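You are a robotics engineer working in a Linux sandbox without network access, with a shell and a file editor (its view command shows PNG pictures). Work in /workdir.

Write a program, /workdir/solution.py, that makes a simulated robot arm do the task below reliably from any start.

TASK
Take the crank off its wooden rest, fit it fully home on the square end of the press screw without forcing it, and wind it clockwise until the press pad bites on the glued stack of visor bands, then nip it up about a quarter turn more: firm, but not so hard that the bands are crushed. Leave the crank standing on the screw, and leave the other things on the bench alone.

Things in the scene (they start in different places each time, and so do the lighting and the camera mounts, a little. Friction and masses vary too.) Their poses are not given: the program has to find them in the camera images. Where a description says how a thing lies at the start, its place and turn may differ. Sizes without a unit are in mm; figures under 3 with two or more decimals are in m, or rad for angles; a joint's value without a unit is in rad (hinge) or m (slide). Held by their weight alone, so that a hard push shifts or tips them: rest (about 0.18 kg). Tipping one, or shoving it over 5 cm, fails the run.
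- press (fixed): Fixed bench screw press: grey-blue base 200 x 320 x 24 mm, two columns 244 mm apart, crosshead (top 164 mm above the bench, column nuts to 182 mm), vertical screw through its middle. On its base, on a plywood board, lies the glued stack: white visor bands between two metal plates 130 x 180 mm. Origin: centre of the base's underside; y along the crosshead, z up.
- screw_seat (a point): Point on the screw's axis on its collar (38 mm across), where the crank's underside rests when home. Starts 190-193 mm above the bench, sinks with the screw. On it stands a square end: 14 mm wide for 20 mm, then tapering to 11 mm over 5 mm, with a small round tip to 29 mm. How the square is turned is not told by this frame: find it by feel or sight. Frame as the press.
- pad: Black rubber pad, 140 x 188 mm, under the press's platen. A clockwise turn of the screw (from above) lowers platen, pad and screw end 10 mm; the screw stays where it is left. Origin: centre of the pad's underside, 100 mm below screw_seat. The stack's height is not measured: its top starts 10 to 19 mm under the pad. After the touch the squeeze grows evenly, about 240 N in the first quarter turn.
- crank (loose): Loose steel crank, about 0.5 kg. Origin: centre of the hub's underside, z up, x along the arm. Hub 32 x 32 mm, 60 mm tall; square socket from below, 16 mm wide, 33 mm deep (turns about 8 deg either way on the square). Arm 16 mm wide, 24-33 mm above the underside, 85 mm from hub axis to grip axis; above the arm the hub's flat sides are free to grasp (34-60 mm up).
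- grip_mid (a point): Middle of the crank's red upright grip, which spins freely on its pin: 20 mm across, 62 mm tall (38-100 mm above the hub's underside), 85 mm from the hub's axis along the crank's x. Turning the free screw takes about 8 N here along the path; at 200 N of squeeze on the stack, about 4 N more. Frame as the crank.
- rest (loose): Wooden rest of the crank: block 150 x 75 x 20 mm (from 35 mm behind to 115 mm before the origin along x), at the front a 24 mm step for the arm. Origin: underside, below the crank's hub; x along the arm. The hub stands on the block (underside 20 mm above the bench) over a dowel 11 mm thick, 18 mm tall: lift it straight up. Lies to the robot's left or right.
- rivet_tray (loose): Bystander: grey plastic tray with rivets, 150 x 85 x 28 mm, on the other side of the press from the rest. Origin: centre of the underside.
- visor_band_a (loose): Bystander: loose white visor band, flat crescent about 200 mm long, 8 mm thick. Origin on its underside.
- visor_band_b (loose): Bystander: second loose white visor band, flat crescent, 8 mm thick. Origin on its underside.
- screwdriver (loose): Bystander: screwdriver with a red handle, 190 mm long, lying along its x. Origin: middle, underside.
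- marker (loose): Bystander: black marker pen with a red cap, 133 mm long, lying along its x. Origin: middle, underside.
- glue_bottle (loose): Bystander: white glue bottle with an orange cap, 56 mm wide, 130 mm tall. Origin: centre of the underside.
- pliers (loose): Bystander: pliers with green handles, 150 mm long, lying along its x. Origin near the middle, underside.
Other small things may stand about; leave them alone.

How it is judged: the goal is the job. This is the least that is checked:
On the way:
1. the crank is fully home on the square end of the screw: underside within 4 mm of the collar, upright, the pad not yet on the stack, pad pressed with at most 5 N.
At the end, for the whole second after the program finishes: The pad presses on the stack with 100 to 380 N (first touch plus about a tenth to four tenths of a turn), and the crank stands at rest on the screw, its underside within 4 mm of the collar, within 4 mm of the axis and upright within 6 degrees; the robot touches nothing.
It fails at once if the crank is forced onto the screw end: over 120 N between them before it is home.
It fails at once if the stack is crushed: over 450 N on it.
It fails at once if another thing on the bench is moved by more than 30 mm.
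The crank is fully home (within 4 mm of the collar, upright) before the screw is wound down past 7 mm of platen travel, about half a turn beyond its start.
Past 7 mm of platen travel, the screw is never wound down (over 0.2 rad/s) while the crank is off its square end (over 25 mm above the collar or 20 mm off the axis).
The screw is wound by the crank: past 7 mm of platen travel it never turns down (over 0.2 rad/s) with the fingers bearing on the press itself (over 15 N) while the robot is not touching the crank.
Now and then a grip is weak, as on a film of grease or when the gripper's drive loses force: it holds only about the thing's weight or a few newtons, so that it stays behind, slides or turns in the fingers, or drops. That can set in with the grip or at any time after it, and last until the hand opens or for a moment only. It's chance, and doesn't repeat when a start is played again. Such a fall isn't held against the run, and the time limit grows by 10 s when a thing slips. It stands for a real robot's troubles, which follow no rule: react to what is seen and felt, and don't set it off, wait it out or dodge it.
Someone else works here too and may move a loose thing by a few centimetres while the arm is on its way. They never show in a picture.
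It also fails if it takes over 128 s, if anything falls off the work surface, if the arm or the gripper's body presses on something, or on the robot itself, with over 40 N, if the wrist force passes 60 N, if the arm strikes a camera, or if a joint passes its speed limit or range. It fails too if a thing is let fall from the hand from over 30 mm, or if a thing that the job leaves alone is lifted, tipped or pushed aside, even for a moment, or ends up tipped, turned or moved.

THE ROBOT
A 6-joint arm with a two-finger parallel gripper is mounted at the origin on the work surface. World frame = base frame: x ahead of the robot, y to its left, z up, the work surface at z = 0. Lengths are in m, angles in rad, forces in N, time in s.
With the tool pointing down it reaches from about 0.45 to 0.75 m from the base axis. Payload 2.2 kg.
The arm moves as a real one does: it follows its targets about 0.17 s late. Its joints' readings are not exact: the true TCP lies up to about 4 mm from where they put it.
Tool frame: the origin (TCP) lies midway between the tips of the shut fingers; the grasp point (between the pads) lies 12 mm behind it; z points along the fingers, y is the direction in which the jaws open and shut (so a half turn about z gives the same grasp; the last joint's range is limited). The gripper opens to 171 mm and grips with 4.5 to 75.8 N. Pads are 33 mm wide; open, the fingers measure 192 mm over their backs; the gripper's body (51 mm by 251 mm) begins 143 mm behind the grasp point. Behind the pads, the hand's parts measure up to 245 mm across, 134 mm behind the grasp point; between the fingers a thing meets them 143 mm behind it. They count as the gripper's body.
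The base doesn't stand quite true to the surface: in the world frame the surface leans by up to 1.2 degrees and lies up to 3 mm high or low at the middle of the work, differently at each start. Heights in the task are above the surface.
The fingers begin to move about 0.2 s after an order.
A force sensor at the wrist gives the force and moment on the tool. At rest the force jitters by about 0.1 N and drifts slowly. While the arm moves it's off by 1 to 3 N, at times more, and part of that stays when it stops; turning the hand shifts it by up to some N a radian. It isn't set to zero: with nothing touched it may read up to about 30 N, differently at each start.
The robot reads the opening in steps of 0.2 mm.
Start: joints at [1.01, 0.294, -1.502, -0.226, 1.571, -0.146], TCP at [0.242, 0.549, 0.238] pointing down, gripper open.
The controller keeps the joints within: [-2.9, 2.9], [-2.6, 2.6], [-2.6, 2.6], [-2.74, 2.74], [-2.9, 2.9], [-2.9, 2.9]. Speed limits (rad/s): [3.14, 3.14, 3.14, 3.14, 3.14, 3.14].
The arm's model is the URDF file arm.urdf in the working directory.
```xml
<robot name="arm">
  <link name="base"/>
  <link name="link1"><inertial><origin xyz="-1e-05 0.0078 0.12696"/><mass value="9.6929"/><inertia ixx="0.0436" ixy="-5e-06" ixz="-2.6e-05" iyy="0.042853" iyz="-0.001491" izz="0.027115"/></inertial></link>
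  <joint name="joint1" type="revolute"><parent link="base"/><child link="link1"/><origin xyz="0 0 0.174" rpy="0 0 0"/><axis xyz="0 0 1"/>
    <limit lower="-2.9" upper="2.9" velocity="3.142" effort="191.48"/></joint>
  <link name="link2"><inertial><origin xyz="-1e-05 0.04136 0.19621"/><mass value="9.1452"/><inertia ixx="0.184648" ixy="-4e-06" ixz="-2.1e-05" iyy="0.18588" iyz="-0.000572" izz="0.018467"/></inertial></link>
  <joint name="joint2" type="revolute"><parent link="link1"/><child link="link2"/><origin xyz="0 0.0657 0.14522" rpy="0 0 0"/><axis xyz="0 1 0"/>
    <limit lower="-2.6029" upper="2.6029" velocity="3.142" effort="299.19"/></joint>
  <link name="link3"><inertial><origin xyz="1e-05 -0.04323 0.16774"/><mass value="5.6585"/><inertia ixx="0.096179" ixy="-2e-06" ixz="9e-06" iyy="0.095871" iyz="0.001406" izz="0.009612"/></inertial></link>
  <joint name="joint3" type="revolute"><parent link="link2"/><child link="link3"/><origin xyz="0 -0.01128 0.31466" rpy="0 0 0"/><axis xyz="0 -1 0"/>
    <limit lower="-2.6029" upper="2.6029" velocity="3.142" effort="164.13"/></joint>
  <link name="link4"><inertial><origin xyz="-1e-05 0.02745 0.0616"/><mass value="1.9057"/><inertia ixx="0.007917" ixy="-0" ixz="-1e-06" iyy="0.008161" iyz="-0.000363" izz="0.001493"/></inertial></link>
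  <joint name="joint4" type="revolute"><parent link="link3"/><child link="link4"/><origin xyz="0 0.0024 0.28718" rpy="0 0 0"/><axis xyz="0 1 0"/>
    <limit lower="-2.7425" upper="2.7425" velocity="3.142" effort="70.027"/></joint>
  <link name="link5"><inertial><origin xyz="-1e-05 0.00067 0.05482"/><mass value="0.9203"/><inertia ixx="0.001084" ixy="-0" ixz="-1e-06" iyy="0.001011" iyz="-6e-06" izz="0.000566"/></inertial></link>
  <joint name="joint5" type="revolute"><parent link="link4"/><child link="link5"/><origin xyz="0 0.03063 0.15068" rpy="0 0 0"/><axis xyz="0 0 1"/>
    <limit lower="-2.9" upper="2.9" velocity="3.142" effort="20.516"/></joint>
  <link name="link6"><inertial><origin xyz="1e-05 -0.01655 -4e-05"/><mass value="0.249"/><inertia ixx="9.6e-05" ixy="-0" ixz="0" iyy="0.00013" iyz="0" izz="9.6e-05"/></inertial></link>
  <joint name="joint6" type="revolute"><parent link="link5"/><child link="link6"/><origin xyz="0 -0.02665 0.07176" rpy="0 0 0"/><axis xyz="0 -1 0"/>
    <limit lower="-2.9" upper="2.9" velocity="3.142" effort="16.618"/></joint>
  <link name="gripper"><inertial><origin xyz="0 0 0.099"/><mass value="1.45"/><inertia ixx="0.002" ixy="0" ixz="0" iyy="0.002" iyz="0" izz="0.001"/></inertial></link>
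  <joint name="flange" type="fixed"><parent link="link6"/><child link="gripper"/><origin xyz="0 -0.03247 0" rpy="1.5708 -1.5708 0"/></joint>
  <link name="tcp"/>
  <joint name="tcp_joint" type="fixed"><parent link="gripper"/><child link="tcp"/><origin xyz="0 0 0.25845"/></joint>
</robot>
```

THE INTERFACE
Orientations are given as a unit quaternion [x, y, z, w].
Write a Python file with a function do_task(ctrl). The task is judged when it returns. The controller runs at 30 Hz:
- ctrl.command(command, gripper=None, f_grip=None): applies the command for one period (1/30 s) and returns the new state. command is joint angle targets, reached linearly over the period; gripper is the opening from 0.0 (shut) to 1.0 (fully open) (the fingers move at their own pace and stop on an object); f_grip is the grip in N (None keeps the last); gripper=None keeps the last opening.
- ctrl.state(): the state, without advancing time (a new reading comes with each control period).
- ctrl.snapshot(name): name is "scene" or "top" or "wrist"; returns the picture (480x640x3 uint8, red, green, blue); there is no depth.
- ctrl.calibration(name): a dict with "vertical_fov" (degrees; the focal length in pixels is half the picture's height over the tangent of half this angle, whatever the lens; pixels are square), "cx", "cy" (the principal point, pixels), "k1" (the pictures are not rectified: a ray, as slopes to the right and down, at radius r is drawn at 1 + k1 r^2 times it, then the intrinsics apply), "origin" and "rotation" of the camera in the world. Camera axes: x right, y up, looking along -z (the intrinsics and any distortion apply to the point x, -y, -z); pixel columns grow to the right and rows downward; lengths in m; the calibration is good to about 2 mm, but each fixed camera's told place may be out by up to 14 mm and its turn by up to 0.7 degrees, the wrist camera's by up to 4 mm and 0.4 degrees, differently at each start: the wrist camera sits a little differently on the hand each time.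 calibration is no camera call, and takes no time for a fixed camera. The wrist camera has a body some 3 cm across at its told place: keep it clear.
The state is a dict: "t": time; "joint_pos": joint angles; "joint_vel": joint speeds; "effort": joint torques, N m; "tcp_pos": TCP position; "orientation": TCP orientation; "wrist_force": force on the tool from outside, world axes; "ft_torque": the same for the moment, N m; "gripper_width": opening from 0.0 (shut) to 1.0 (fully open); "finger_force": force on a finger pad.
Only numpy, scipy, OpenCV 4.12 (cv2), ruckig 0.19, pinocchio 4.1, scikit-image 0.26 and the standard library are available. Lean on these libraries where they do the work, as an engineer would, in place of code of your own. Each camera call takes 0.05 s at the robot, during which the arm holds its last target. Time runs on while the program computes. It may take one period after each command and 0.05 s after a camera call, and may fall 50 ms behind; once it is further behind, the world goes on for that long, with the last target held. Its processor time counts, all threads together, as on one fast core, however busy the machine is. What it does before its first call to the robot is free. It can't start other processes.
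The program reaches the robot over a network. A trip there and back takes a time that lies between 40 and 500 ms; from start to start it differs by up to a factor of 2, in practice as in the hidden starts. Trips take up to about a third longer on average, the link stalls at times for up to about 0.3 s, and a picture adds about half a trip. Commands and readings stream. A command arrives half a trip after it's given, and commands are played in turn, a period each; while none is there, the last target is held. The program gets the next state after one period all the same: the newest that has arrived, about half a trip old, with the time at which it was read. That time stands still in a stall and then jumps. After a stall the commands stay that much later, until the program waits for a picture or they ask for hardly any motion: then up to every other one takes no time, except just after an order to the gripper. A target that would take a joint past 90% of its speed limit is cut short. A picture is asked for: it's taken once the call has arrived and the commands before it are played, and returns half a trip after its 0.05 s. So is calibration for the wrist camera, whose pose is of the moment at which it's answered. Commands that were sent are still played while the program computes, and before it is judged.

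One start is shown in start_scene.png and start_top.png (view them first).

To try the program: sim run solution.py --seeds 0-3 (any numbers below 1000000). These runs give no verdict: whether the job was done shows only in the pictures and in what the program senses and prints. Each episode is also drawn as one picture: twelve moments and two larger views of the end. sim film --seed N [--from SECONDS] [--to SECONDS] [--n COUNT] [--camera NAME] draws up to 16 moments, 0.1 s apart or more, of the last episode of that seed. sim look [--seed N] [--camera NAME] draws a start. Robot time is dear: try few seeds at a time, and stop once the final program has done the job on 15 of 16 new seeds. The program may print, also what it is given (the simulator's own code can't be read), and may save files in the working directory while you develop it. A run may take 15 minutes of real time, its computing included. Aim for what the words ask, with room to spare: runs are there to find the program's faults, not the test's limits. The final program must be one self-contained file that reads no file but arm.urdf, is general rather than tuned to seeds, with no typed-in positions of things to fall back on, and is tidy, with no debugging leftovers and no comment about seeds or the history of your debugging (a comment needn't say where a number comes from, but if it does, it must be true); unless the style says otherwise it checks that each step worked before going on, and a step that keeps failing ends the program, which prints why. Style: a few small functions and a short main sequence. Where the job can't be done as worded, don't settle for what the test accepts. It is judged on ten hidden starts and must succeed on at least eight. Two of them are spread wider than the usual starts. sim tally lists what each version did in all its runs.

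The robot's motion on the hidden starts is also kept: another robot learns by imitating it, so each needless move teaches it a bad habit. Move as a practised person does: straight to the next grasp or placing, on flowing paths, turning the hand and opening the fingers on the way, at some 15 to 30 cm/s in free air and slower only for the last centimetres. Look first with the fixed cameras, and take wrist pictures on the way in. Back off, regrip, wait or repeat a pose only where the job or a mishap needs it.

View /workdir/start_scene.png

View /workdir/start_top.png

```bash
cd /workdir; ls -la; cat arm.urdf | head -50; sim --help; nproc; python -V
```

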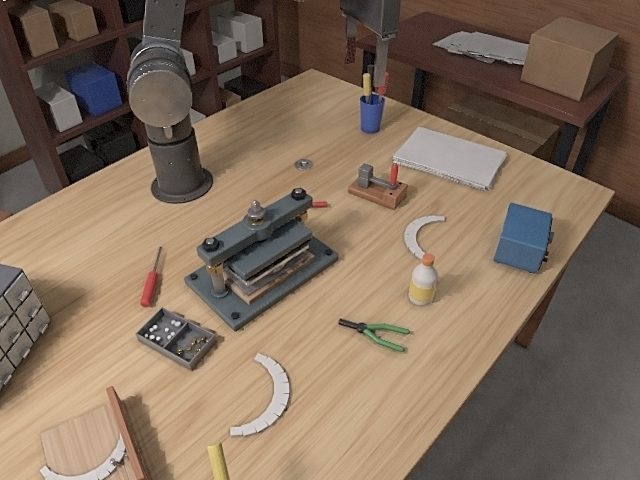

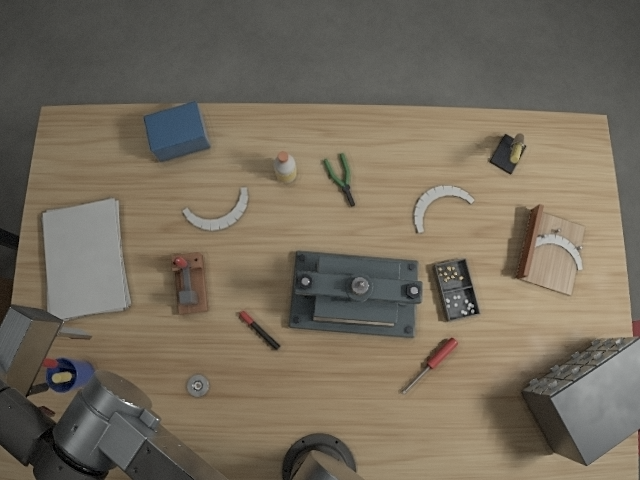

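```text
total 848
drwxr-xr-x  3 agent agent   4096 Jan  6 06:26 .
drwxr-xr-x 23 root  root    4096 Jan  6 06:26 ..
-rw-r--r--  1 agent agent   3069 Jan  1  1970 arm.urdf
drwxr-xr-x  2 agent agent   4096 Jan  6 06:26 pics
-rw-r--r--  1 agent agent 464404 Jan  1  1970 start_scene.png
-rw-r--r--  1 agent agent 382256 Jan  1  1970 start_top.png
<robot name="arm">
  <link name="base"/>
  <link name="link1"><inertial><origin xyz="-1e-05 0.0078 0.12696"/><mass value="9.6929"/><inertia ixx="0.0436" ixy="-5e-06" ixz="-2.6e-05" iyy="0.042853" iyz="-0.001491" izz="0.027115"/></inertial></link>
  <joint name="joint1" type="revolute"><parent link="base"/><child link="link1"/><origin xyz="0 0 0.174" rpy="0 0 0"/><axis xyz="0 0 1"/>
    <limit lower="-2.9" upper="2.9" velocity="3.142" effort="191.48"/></joint>
  <link name="link2"><inertial><origin xyz="-1e-05 0.04136 0.19621"/><mass value="9.1452"/><inertia ixx="0.184648" ixy="-4e-06" ixz="-2.1e-05" iyy="0.18588" iyz="-0.000572" izz="0.018467"/></inertial></link>
  <joint name="joint2" type="revolute"><parent link="link1"/><child link="link2"/><origin xyz="0 0.0657 0.14522" rpy="0 0 0"/><axis xyz="0 1 0"/>
    <limit lower="-2.6029" upper="2.6029" velocity="3.142" effort="299.19"/></joint>
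  <link name="link3"><inertial><origin xyz="1e-05 -0.04323 0.16774"/><mass value="5.6585"/><inertia ixx="0.096179" ixy="-2e-06" ixz="9e-06" iyy="0.095871" iyz="0.001406" izz="0.009612"/></inertial></link>
  <joint name="joint3" type="revolute"><parent link="link2"/><child link="link3"/><origin xyz="0 -0.01128 0.31466" rpy="0 0 0"/><axis xyz="0 -1 0"/>
    <limit lower="-2.6029" upper="2.6029" velocity="3.142" effort="164.13"/></joint>
  <link name="link4"><inertial><origin xyz="-1e-05 0.02745 0.0616"/><mass value="1.9057"/><inertia ixx="0.007917" ixy="-0" ixz="-1e-06" iyy="0.008161" iyz="-0.000363" izz="0.001493"/></inertial></link>
  <joint name="joint4" type="revolute"><parent link="link3"/><child link="link4"/><origin xyz="0 0.0024 0.28718" rpy="0 0 0"/><axis xyz="0 1 0"/>
    <limit lower="-2.7425" upper="2.7425" velocity="3.142" effort="70.027"/></joint>
  <link name="link5"><inertial><origin xyz="-1e-05 0.00067 0.05482"/><mass value="0.9203"/><inertia ixx="0.001084" ixy="-0" ixz="-1e-06" iyy="0.001011" iyz="-6e-06" izz="0.000566"/></inertial></link>
  <joint name="joint5" type="revolute"><parent link="link4"/><child link="link5"/><origin xyz="0 0.03063 0.15068" rpy="0 0 0"/><axis xyz="0 0 1"/>
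    <limit lower="-2.9" upper="2.9" velocity="3.142" effort="20.516"/></joint>
  <link name="link6"><inertial><origin xyz="1e-05 -0.01655 -4e-05"/><mass value="0.249"/><inertia ixx="9.6e-05" ixy="-0" ixz="0" iyy="0.00013" iyz="0" izz="9.6e-05"/></inertial></link>
  <joint name="joint6" type="revolute"><parent link="link5"/><child link="link6"/><origin xyz="0 -0.02665 0.07176" rpy="0 0 0"/><axis xyz="0 -1 0"/>
    <limit lower="-2.9" upper="2.9" velocity="3.142" effort="16.618"/></joint>
  <link name="gripper"><inertial><origin xyz="0 0 0.099"/><mass value="1.45"/><inertia ixx="0.002" ixy="0" ixz="0" iyy="0.002" iyz="0" izz="0.001"/></inertial></link>
  <joint name="flange" type="fixed"><parent link="link6"/><child link="gripper"/><origin xyz="0 -0.03247 0" rpy="1.5708 -1.5708 0"/></joint>
  <link name="tcp"/>
  <joint name="tcp_joint" type="fixed"><parent link="gripper"/><child link="tcp"/><origin xyz="0 0 0.25845"/></joint>
</robot>usage: sim [-h] {run,look,film,tally} ...

positional arguments:
  {run,look,film,tally}

options:
  -h, --help            show this help message and exit
4
Python 3.13.15
```

```bash
cd /workdir; for c in run look film tally; do sim $c --help; done; ls pics; sim tally
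```

```bash
cd /workdir; python -c "
import cv2
a=cv2.imread('start_top.png');b=cv2.imread('start_scene.png')
import numpy as np
A=cv2.resize(a[230:350,150:450],None,fx=4,fy=4,interpolation=cv2.INTER_CUBIC)
B=cv2.resize(b[150:330,150:450],None,fx=4,fy=4,interpolation=cv2.INTER_CUBIC)
cv2.imwrite('z.png',np.vstack([A,B]))"
```

View /workdir/z.png

```text
usage: sim run [-h] [--seeds SEEDS] [--film] program

positional arguments:
  program

options:
  -h, --help     show this help message and exit
  --seeds SEEDS
  --film
usage: sim look [-h] [--seed SEED] [--camera CAMERA]

options:
  -h, --help       show this help message and exit
  --seed SEED
  --camera CAMERA
usage: sim film [-h] [--seed SEED] [--from START] [--to STOP] [--n N]
                [--camera CAMERA]

options:
  -h, --help       show this help message and exit
  --seed SEED
  --from START
  --to STOP
  --n N
  --camera CAMERA
usage: sim tally [-h] [program]

positional arguments:
  program

options:
  -h, --help  show this help message and exit
no runs yet
```

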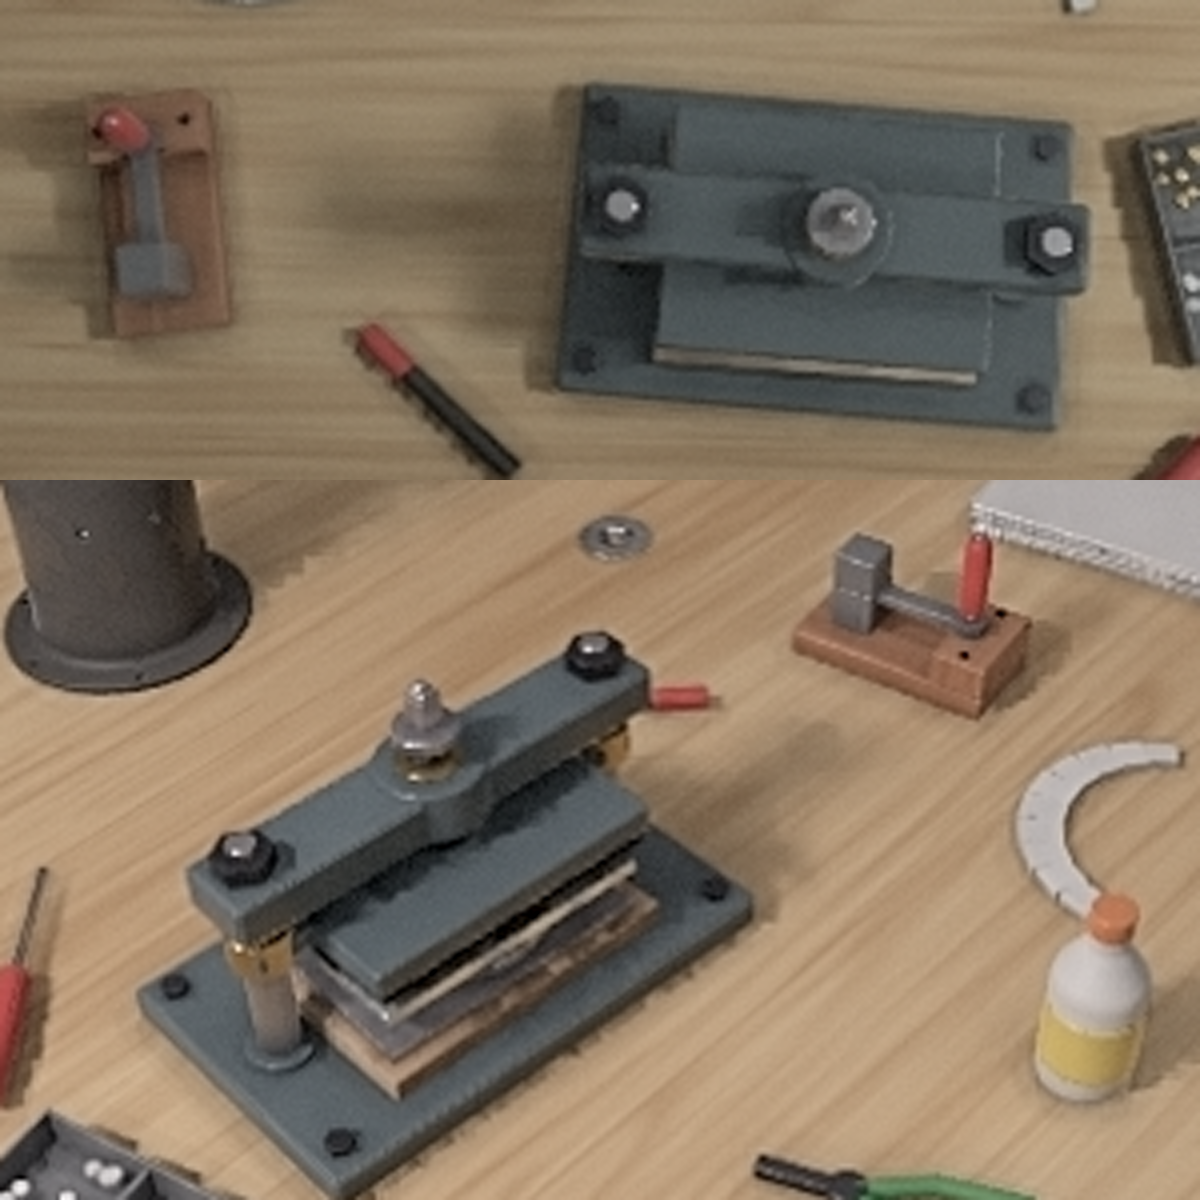

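```bash
cd /workdir; time sim look --seed 1; sim look --seed 1 --camera wrist; sim look --seed 2 --camera top; ls pics
```

```text
picture: /workdir/pics/look_1.png
picture: /workdir/pics/look_2.png
picture: /workdir/pics/look_3.png
look_1.png
look_2.png
look_3.png

real	0m1.784s
user	0m0.027s
sys	0m0.000s
```

View /workdir/pics/look_1.png

View /workdir/pics/look_2.png

View /workdir/pics/look_3.png

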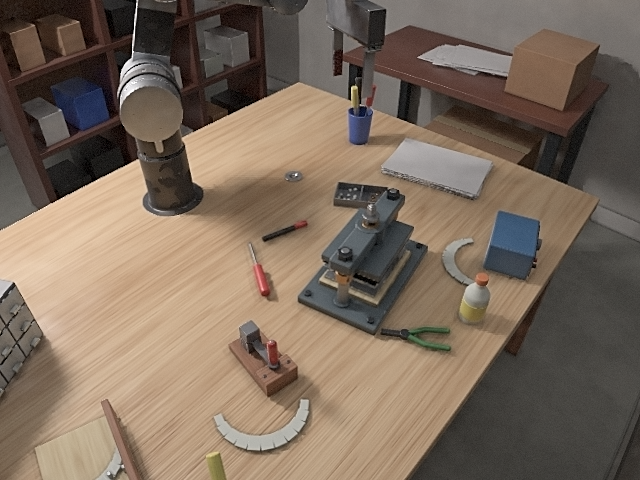

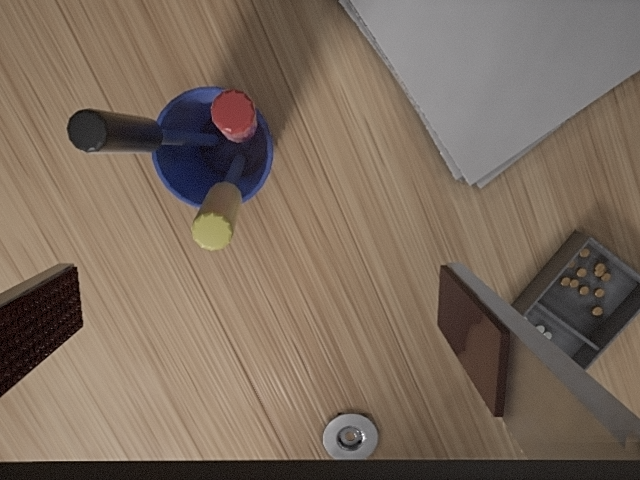

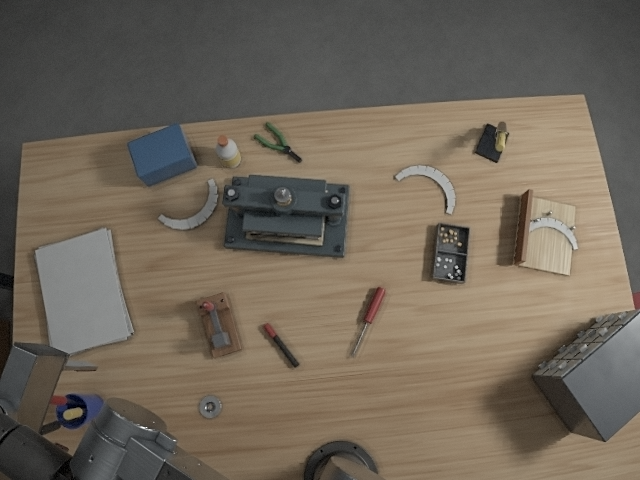

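```bash
cd /workdir; mkdir -p dev/looks; for s in $(seq 0 23); do for c in top scene; do p=$(sim look --seed $s --camera $c | awk '{print $2}'); mv $p dev/looks/${c}_$s.png; done; done
python -c "
import cv2,numpy as np
ims=[cv2.imread(f'dev/looks/top_{s}.png')[90:450,60:580] for s in range(16)]
cv2.imwrite('z.png',np.vstack([np.hstack(ims[i*4:i*4+4]) for i in range(4)]))"
cat > dev/probe.py <<'E'
import numpy as np, pickle, time
def do_task(ctrl):
    s=ctrl.state(); print(s)
    d={}
    for n in ('top','scene','wrist'):
        d[n]=(ctrl.snapshot(n),ctrl.calibration(n)); print(n,d[n][1], ctrl.state()['t'])
    d['s']=s
    q=np.array(s['joint_pos'])
    for i in range(10):
        s=ctrl.command(q); print(s['t'],np.round(s['wrist_force'],2),np.round(s['ft_torque'],3),np.round(s['joint_pos'],5))
    pickle.dump(d,open('dev/probe_%d.pkl'%int(time.time()*1000),'wb'))
E
sim run dev/probe.py --seeds 0-1; ls dev
```

View /workdir/z.png

```text
seed 0: ran (3.56 s)
  peaks (forces smoothed over 0.04 s; joint_speed as a share of its limit): {'wrist_N': 0.69, 'joint_speed': 0.01}
  printed:
    {'t': 0.0, 'joint_pos': array([ 1.00973248,  0.30219326, -1.50239626, -0.22031725,  1.57095842,
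           -0.14630498]), 'joint_vel': array([-0.00084651, -0.00103915, -0.00327919, -0.00148782, -0.00517643,
            0.0001172 ]), 'effort': array([-9.73766186e-02, -4.38607038e+01,  3.03036369e+01, -6.25782172e+00,
           -6.21751138e-02,  1.80800090e-03]), 'tcp_pos': array([0.24045946, 0.54708318, 0.23255209]), 'orientation': array([ 0.83752808,  0.54635274, -0.00615363,  0.00274573]), 'wrist_force': array([  4.74715907,   9.25539476, -15.51116494]), 'ft_torque': array([ 0.22543878, -0.2806105 , -0.09756024]), 'finger_force': 0.0, 'gripper_width': 0.9998599929996501}
    top {'vertical_fov': 52.25813645379538, 'cx': 321.740709213049, 'cy': 240.84554010960292, 'k1': -0.1279540509385788, 'origin': array([ 0.32287529, -0.01917504,  1.2506096 ]), 'rotation': array([-0.08300208,  0.07556107,  0.7135639 , -0.69154012])} 0.3583
    scene {'vertical_fov': 51.02576965443076, 'cx': 319.99959284467826, 'cy': 245.17014853390324, 'k1': -0.12293411175786356, 'origin': array([ 1.09989329, -0.62396598,  0.91018839]), 'rotation': array([0.37534923, 0.13636861, 0.32360101, 0.85778724])} 0.8333
    wrist {'vertical_fov': 49.89920577075477, 'cx': 315.7408016873957, 'cy': 241.1473840943289, 'k1': 0.014349173784505127, 'origin': array([0.29538426, 0.61107897, 0.47024335]), 'rotation': array([-0.11421466,  0.02501402, -0.2043707 ,  0.97188576])} 1.625
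    1.6583 [  4.86   9.22 -15.43] [ 0.224 -0.282 -0.1  ] [ 1.00972  0.3022  -1.50231 -0.22031  1.57096 -0.1463 ]
    1.6917 [  4.8    9.21 -15.66] [ 0.231 -0.278 -0.096] [ 1.00973  0.3022  -1.50231 -0.22031  1.57095 -0.1463 ]
    1.725 [  4.73   9.32 -15.58] [ 0.235 -0.279 -0.093] [ 1.00972  0.3022  -1.50231 -0.22031  1.57095 -0.1463 ]
    1.7417 [  4.73   9.25 -15.33] [ 0.23  -0.284 -0.096] [ 1.00972  0.3022  -1.50231 -0.22031  1.57095 -0.1463 ]
    1.7917 [  4.79   9.36 -15.56] [ 0.231 -0.285 -0.095] [ 1.00973  0.3022  -1.50231 -0.22032  1.57096 -0.1463 ]
    1.825 [  4.81   9.21 -15.39] [ 0.22  -0.273 -0.092] [ 1.00972  0.3022  -1.50231 -0.22031  1.57095 -0.1463 ]
    1.85 [  4.92   9.52 -15.59] [ 0.219 -0.279 -0.103] [ 1.00972  0.3022  -1.50231 -0.22032  1.57096 -0.1463 ]
    1.8833 [  4.89   9.21 -15.46] [ 0.22  -0.289 -0.09 ] [ 1.00972  0.3022  -1.50231 -0.22032  1.57096 -0.1463 ]
    1.9083 [  4.8    9.18 -15.58] [ 0.23  -0.289 -0.102] [ 1.00973  0.3022  -1.50231 -0.22031  1.57095 -0.1463 ]
    1.9583 [  4.77   9.14 -15.54] [ 0.223 -0.283 -0.097] [ 1.00972  0.3022  -1.50231 -0.22031  1.57095 -0.1463 ]
seed 1: ran (3.28 s)
  peaks (forces smoothed over 0.04 s; joint_speed as a share of its limit): {'wrist_N': 0.71, 'joint_speed': 0.01}
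  printed:
    {'t': 0.0, 'joint_pos': array([ 1.00987055,  0.29433909, -1.51249657, -0.22026414,  1.57099637,
           -0.14629871]), 'joint_vel': array([-0.00341406,  0.00050481, -0.0025987 , -0.00054819,  0.00223327,
            0.00300064]), 'effort': array([-6.54469861e-01, -4.56895049e+01,  2.80213704e+01, -6.31172180e+00,
           -7.64955823e-02,  4.16990270e-03]), 'tcp_pos': array([0.23864482, 0.54437082, 0.23215031]), 'orientation': array([ 0.83748516,  0.54640313, -0.00720545,  0.00321003]), 'wrist_force': array([ 1.41457164, -8.72978357, -3.99723676]), 'ft_torque': array([-0.08878693,  0.04086337, -0.10829464]), 'finger_force': 0.0, 'gripper_width': 0.9998599929996501}
    top {'vertical_fov': 52.25813645379538, 'cx': 321.740709213049, 'cy': 240.84554010960292, 'k1': -0.1279540509385788, 'origin': array([0.31599562, 0.00972586, 1.26691386]), 'rotation': array([-0.0797762 ,  0.07331867,  0.71682398, -0.68878408])} 0.3
    scene {'vertical_fov': 51.02576965443076, 'cx': 319.99959284467826, 'cy': 245.17014853390324, 'k1': -0.12293411175786356, 'origin': array([ 1.1201275 , -0.63192604,  0.86008838]), 'rotation': array([0.38848158, 0.14454035, 0.3138025 , 0.85423541])} 0.7167
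    wrist {'vertical_fov': 49.89920577075477, 'cx': 315.7408016873957, 'cy': 241.1473840943289, 'k1': 0.014349173784505127, 'origin': array([0.29384091, 0.60882009, 0.46963362]), 'rotation': array([-0.11529326,  0.02542787, -0.20424808,  0.97177343])} 1.3833
    1.4083 [ 1.41 -8.62 -4.  ] [-0.097  0.034 -0.114] [ 1.00987  0.2943  -1.51249 -0.22026  1.571   -0.1463 ]
    1.4417 [ 1.41 -8.64 -3.92] [-0.095  0.035 -0.124] [ 1.00988  0.2943  -1.51249 -0.22026  1.571   -0.1463 ]
    1.475 [ 1.55 -8.59 -3.91] [-0.093  0.045 -0.116] [ 1.00988  0.2943  -1.51249 -0.22027  1.57101 -0.1463 ]
    1.5167 [ 1.24 -8.59 -3.99] [-0.097  0.038 -0.107] [ 1.00988  0.2943  -1.51249 -0.22026  1.57101 -0.1463 ]
    1.55 [ 1.54 -8.77 -3.89] [-0.106  0.038 -0.12 ] [ 1.00988  0.2943  -1.5125  -0.22027  1.571   -0.1463 ]
    1.5833 [ 1.3  -8.78 -3.89] [-0.093  0.043 -0.121] [ 1.00988  0.2943  -1.51249 -0.22026  1.571   -0.1463 ]
    1.6167 [ 1.44 -8.51 -3.81] [-0.089  0.03  -0.106] [ 1.00988  0.2943  -1.51249 -0.22027  1.571   -0.1463 ]
    1.6417 [ 1.48 -8.58 -3.99] [-0.098  0.032 -0.107] [ 1.00988  0.2943  -1.51249 -0.22026  1.571   -0.1463 ]
    1.675 [ 1.24 -8.66 -4.11] [-0.089  0.034 -0.117] [ 1.00988  0.2943  -1.5125  -0.22026  1.57101 -0.1463 ]
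    1.7167 [ 1.44 -8.6  -3.84] [-0.09   0.028 -0.112] [ 1.00988  0.2943  -1.51251 -0.22029  1.571   -0.1463 ]
seed 0 drawn, picture: /workdir/pics/film_2_0.png
seed 1 drawn, picture: /workdir/pics/film_2_1.png
2 run
looks
probe.py
probe_1799216899167.pkl
probe_1799216899519.pkl
```

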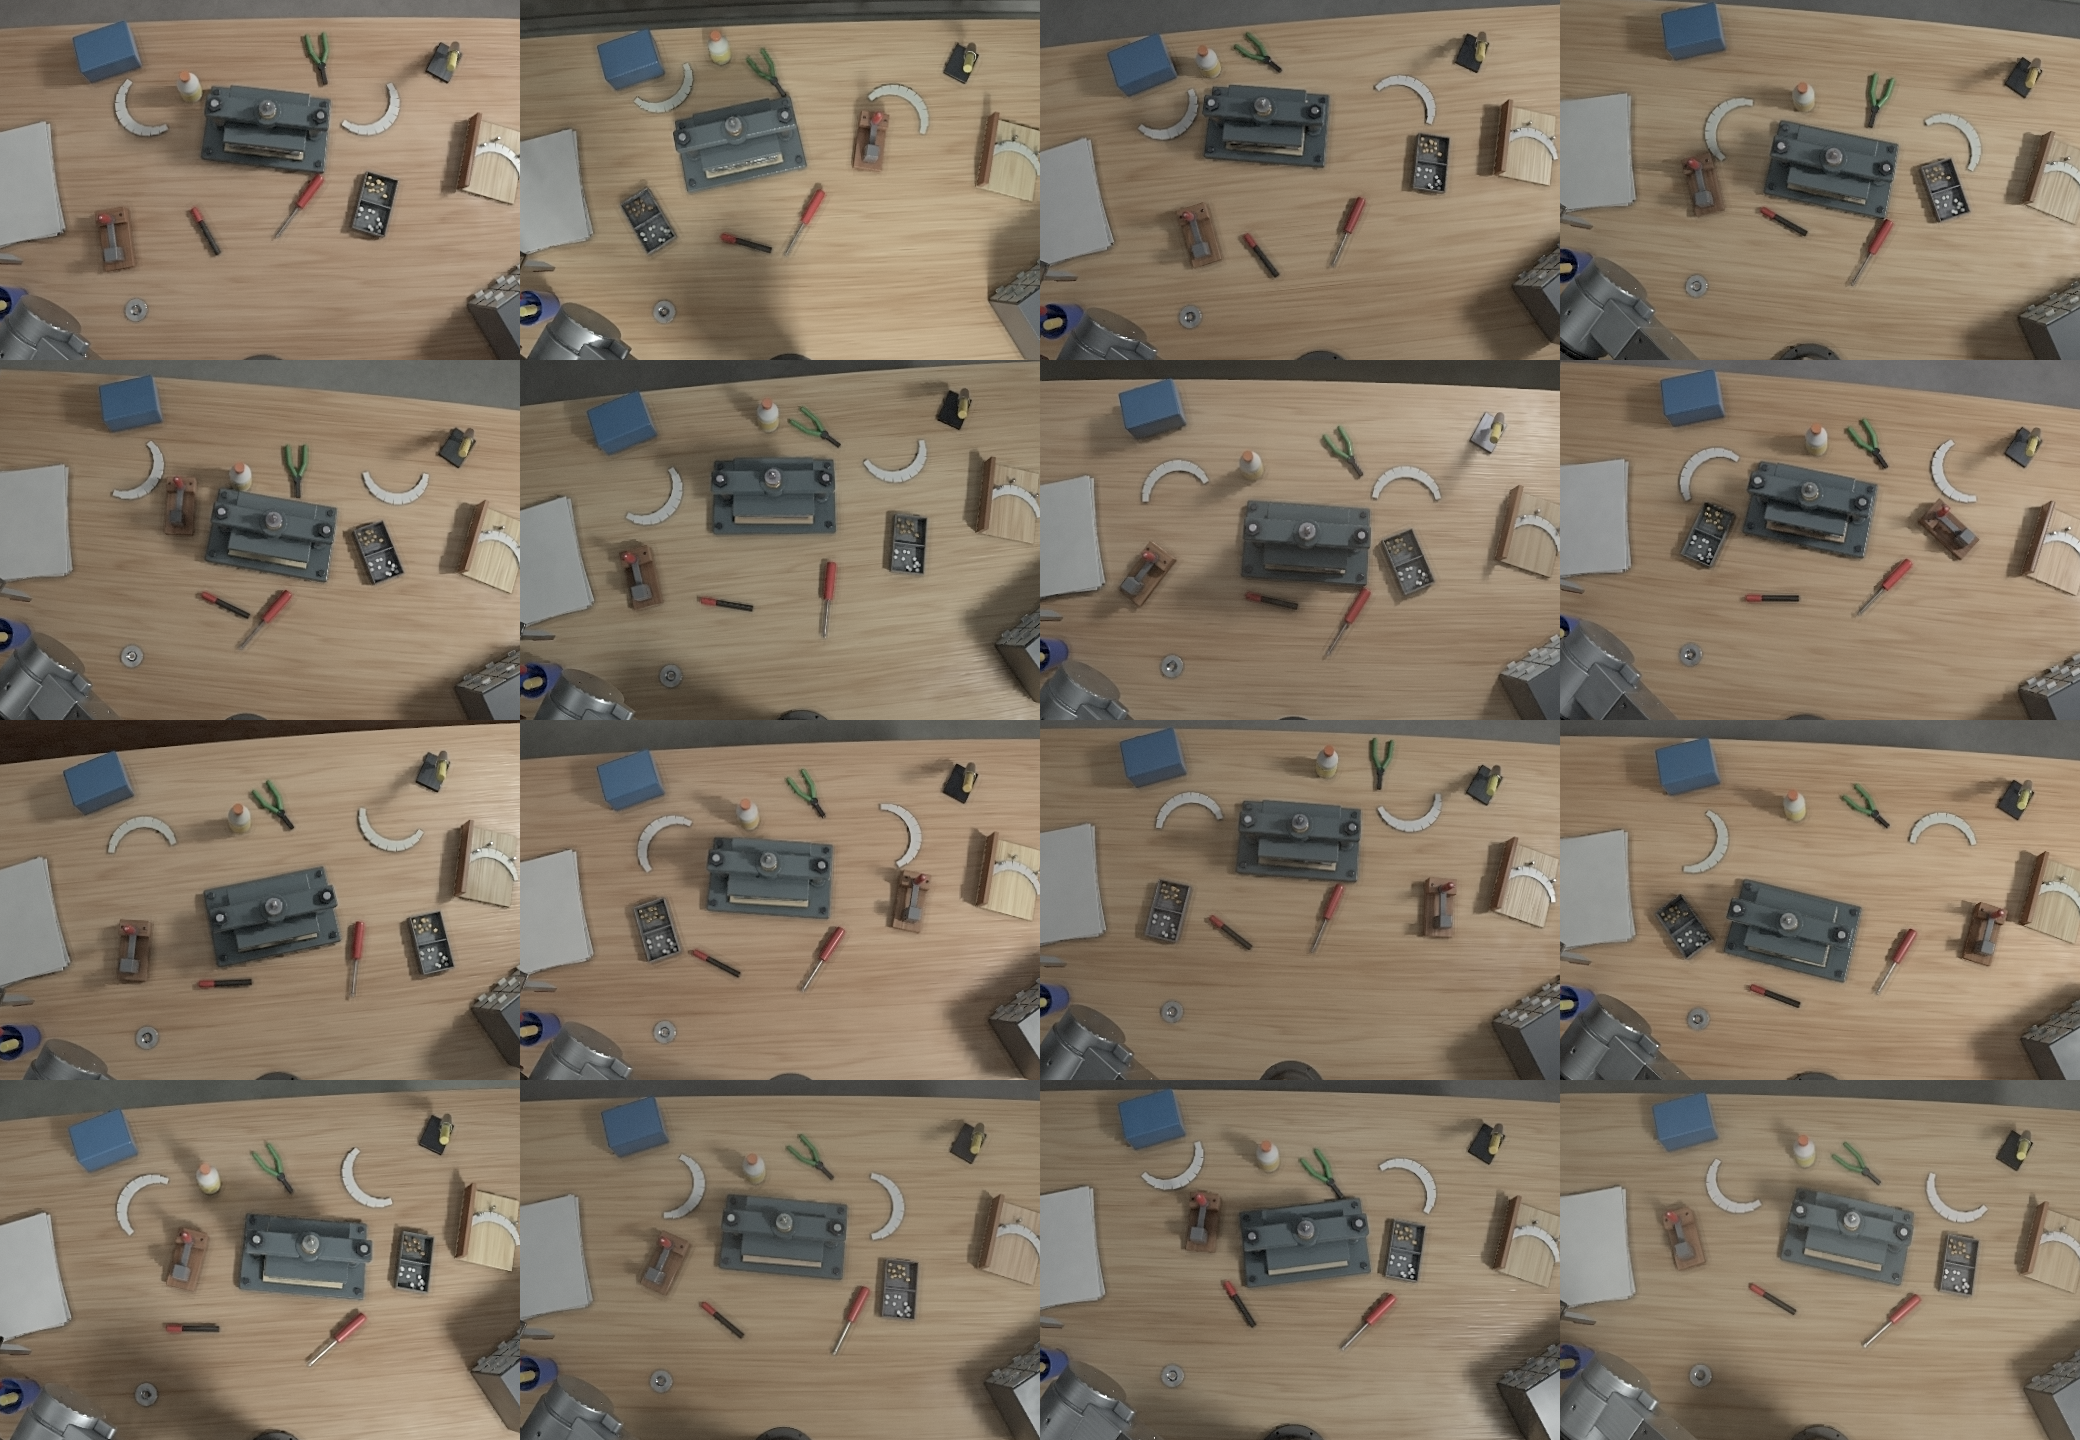

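```bash
cd /workdir; cat > dev/a.py <<'E'
import pickle,glob,numpy as np,pinocchio as pin,cv2
from scipy.spatial.transform import Rotation as Ro
np.set_printoptions(precision=4,suppress=True)
m=pin.buildModelFromUrdf('arm.urdf');dd=m.createData();f=m.getFrameId('tcp')
for fn in sorted(glob.glob('dev/probe_*.pkl')):
    d=pickle.load(open(fn,'rb'));s=d['s'];c=d['wrist'][1]
    pin.framesForwardKinematics(m,dd,s['joint_pos']);T=dd.oMf[f]
    print(T.translation,s['tcp_pos'])
    print(T.rotation.T@(c['origin']-T.translation));print(T.rotation.T@Ro.from_quat(c['rotation']).as_matrix())
def ik(p,yaw,q):
    R=Ro.from_euler('z',yaw).as_matrix()@np.diag([1,-1,-1.])
    for i in range(100):
        pin.framesForwardKinematics(m,dd,q);T=dd.oMf[f]
        e=np.r_[p-T.translation,pin.log3(R@T.rotation.T)]
        J=pin.computeFrameJacobian(m,dd,q,f,pin.LOCAL_WORLD_ALIGNED)
        q=q+0.5*np.linalg.solve(J.T@J+1e-6*np.eye(6),J.T@e)
    return q,np.linalg.norm(e)
for z in (0.05,0.25,0.32,0.4):
  for x in (0.25,0.3,0.35,0.45,0.6,0.7,0.75,0.78):
    print(x,z,*ik(np.array([x,0,z]),0,np.array([0,.3,-1.5,-.2,1.57,0])))
ims=[]
for s in range(8):
    im=cv2.imread(f'dev/looks/top_{s}.png')
    b=cv2.GaussianBlur(im,(0,0),0.8).astype(float)+4
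    u=np.log(b[...,2]/b[...,1]);v=np.log(b[...,2]/b[...,0])
    ims.append(np.hstack([np.clip(60+u*200,0,255)[120:400,100:540],np.clip(80+v*200,0,255)[120:400,100:540]]))
cv2.imwrite('z.png',np.vstack([np.hstack(ims[i*2:i*2+2]) for i in range(4)]))
E
python dev/a.py
```

View /workdir/z.png

```text
[0.2386 0.5444 0.2322] [0.2386 0.5444 0.2322]
[ 0.0775  0.024  -0.2388]
[[ 0.      0.9757  0.2193]
 [ 1.     -0.     -0.0002]
 [-0.0002  0.2193 -0.9757]]
[0.2405 0.5471 0.2326] [0.2405 0.5471 0.2326]
[ 0.0775  0.024  -0.2388]
[[ 0.      0.9757  0.2193]
 [ 1.      0.     -0.0002]
 [-0.0002  0.2193 -0.9757]]
0.25 0.05 [-0.3574 -0.6796 -3.0035 -0.7531  1.5708 -0.3574] 1.8853354636430445e-16
0.3 0.05 [-0.2958 -0.1717 -2.8887 -1.1462  1.5708 -0.2958] 2.6576603733858382e-16
0.35 0.05 [-0.2525  0.0276 -2.7293 -1.1861  1.5708 -0.2525] 1.8329443803372518e-16
0.45 0.05 [-0.1956  0.276  -2.3832 -1.0884  1.5708 -0.1956] 3.235038355997955e-16
0.6 0.05 [-0.1463  0.5979 -1.8019 -0.829   1.5708 -0.1463] 1.1414343241255602e-16
0.7 0.05 [-0.1253  0.8411 -1.3265 -0.5969  1.5708 -0.1253] 1.0023986752039832e-16
0.75 0.05 [-0.1169  0.9917 -1.0251 -0.4459  1.5708 -0.1169] 2.1328726564047482e-16
0.78 0.05 [-0.1124  1.1041 -0.7973 -0.3306  1.5708 -0.1124] 5.79704805581995e-17
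0.25 0.25 [-0.3574 -0.999  -2.2945  0.2753  1.5708 -0.3574] 2.777082676592659e-16
0.3 0.25 [-0.2958 -0.7812 -2.2651  0.0869  1.5708 -0.2958] 2.7979179726955275e-16
0.35 0.25 [-0.2525 -0.5717 -2.1992 -0.0567  1.5708 -0.2525] 1.993150624447903e-16
0.45 0.25 [-0.1956 -0.1978 -1.9797 -0.2111  1.5708 -0.1956] 1.8950280491230538e-16
0.6 0.25 [-0.1463  0.2867 -1.4713 -0.1873  1.5708 -0.1463] 8.386052322910022e-17
0.7 0.25 [-0.1253  0.6284 -0.9641 -0.0216  1.5708 -0.1253] 8.618402869464857e-17
0.75 0.25 [-0.1169  0.8603 -0.5598  0.1507  1.5708 -0.1169] 8.676512813423631e-17
0.78 0.25 [-0.1124  1.3164  0.3519  0.6063  1.5708 -0.1124] 0.004118508880130467
0.25 0.32 [-0.3574 -0.9044 -2.0293  0.4459  1.5708 -0.3574] 3.6832702596899473e-16
0.3 0.32 [-0.2958 -0.731  -2.0046  0.2971  1.5708 -0.2958] 6.878922866087879e-17
0.35 0.32 [-0.2525 -0.5562 -1.948   0.179   1.5708 -0.2525] 1.7637359206675933e-16
0.45 0.32 [-0.1956 -0.2178 -1.7498  0.0387  1.5708 -0.1956] 2.267480747551761e-16
0.6 0.32 [-0.1463  0.2715 -1.2463  0.053   1.5708 -0.1463] 8.529361293361324e-17
0.7 0.32 [-0.1253  0.6629 -0.6605  0.2474  1.5708 -0.1253] 1.758470801901397e-16
0.75 0.32 [-0.1169  1.6099  1.2291  1.1898  1.5708 -0.117 ] 0.00999217110958871
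0.78 0.32 [-0.1128  3.4987  5.1353  3.2064  1.5709 -0.1128] 0.03596013095764758
0.25 0.4 [-0.3574 -0.767  -1.6965  0.6413  1.5708 -0.3574] 1.3919060689978425e-16
0.3 0.4 [-0.2958 -0.6259 -1.6741  0.5225  1.5708 -0.2958] 7.016628427255039e-17
0.35 0.4 [-0.2525 -0.4785 -1.6219  0.4274  1.5708 -0.2525] 1.9714822956144151e-16
0.45 0.4 [-0.1956 -0.1733 -1.4312  0.3129  1.5708 -0.1956] 2.2370969738312296e-16
0.6 0.4 [-0.1463  0.3309 -0.8814  0.3585  1.5708 -0.1463] 5.377557124451965e-17
0.7 0.4 [-0.1253  1.262   0.8192  1.1279  1.5708 -0.1253] 0.1152695487200157
0.75 0.4 [ -0.1169  -0.053  -14.6048 -12.9811   1.5708  -0.1169] 0.05569883763107396
0.78 0.4 [ -0.1124  -4.9696 -11.8044  -5.264    1.5708  -0.1124] 0.20558476974831588
[ WARN:0@0.370] global loadsave.cpp:1063 imwrite_ Unsupported depth image for selected encoder is fallbacked to CV_8U.
```

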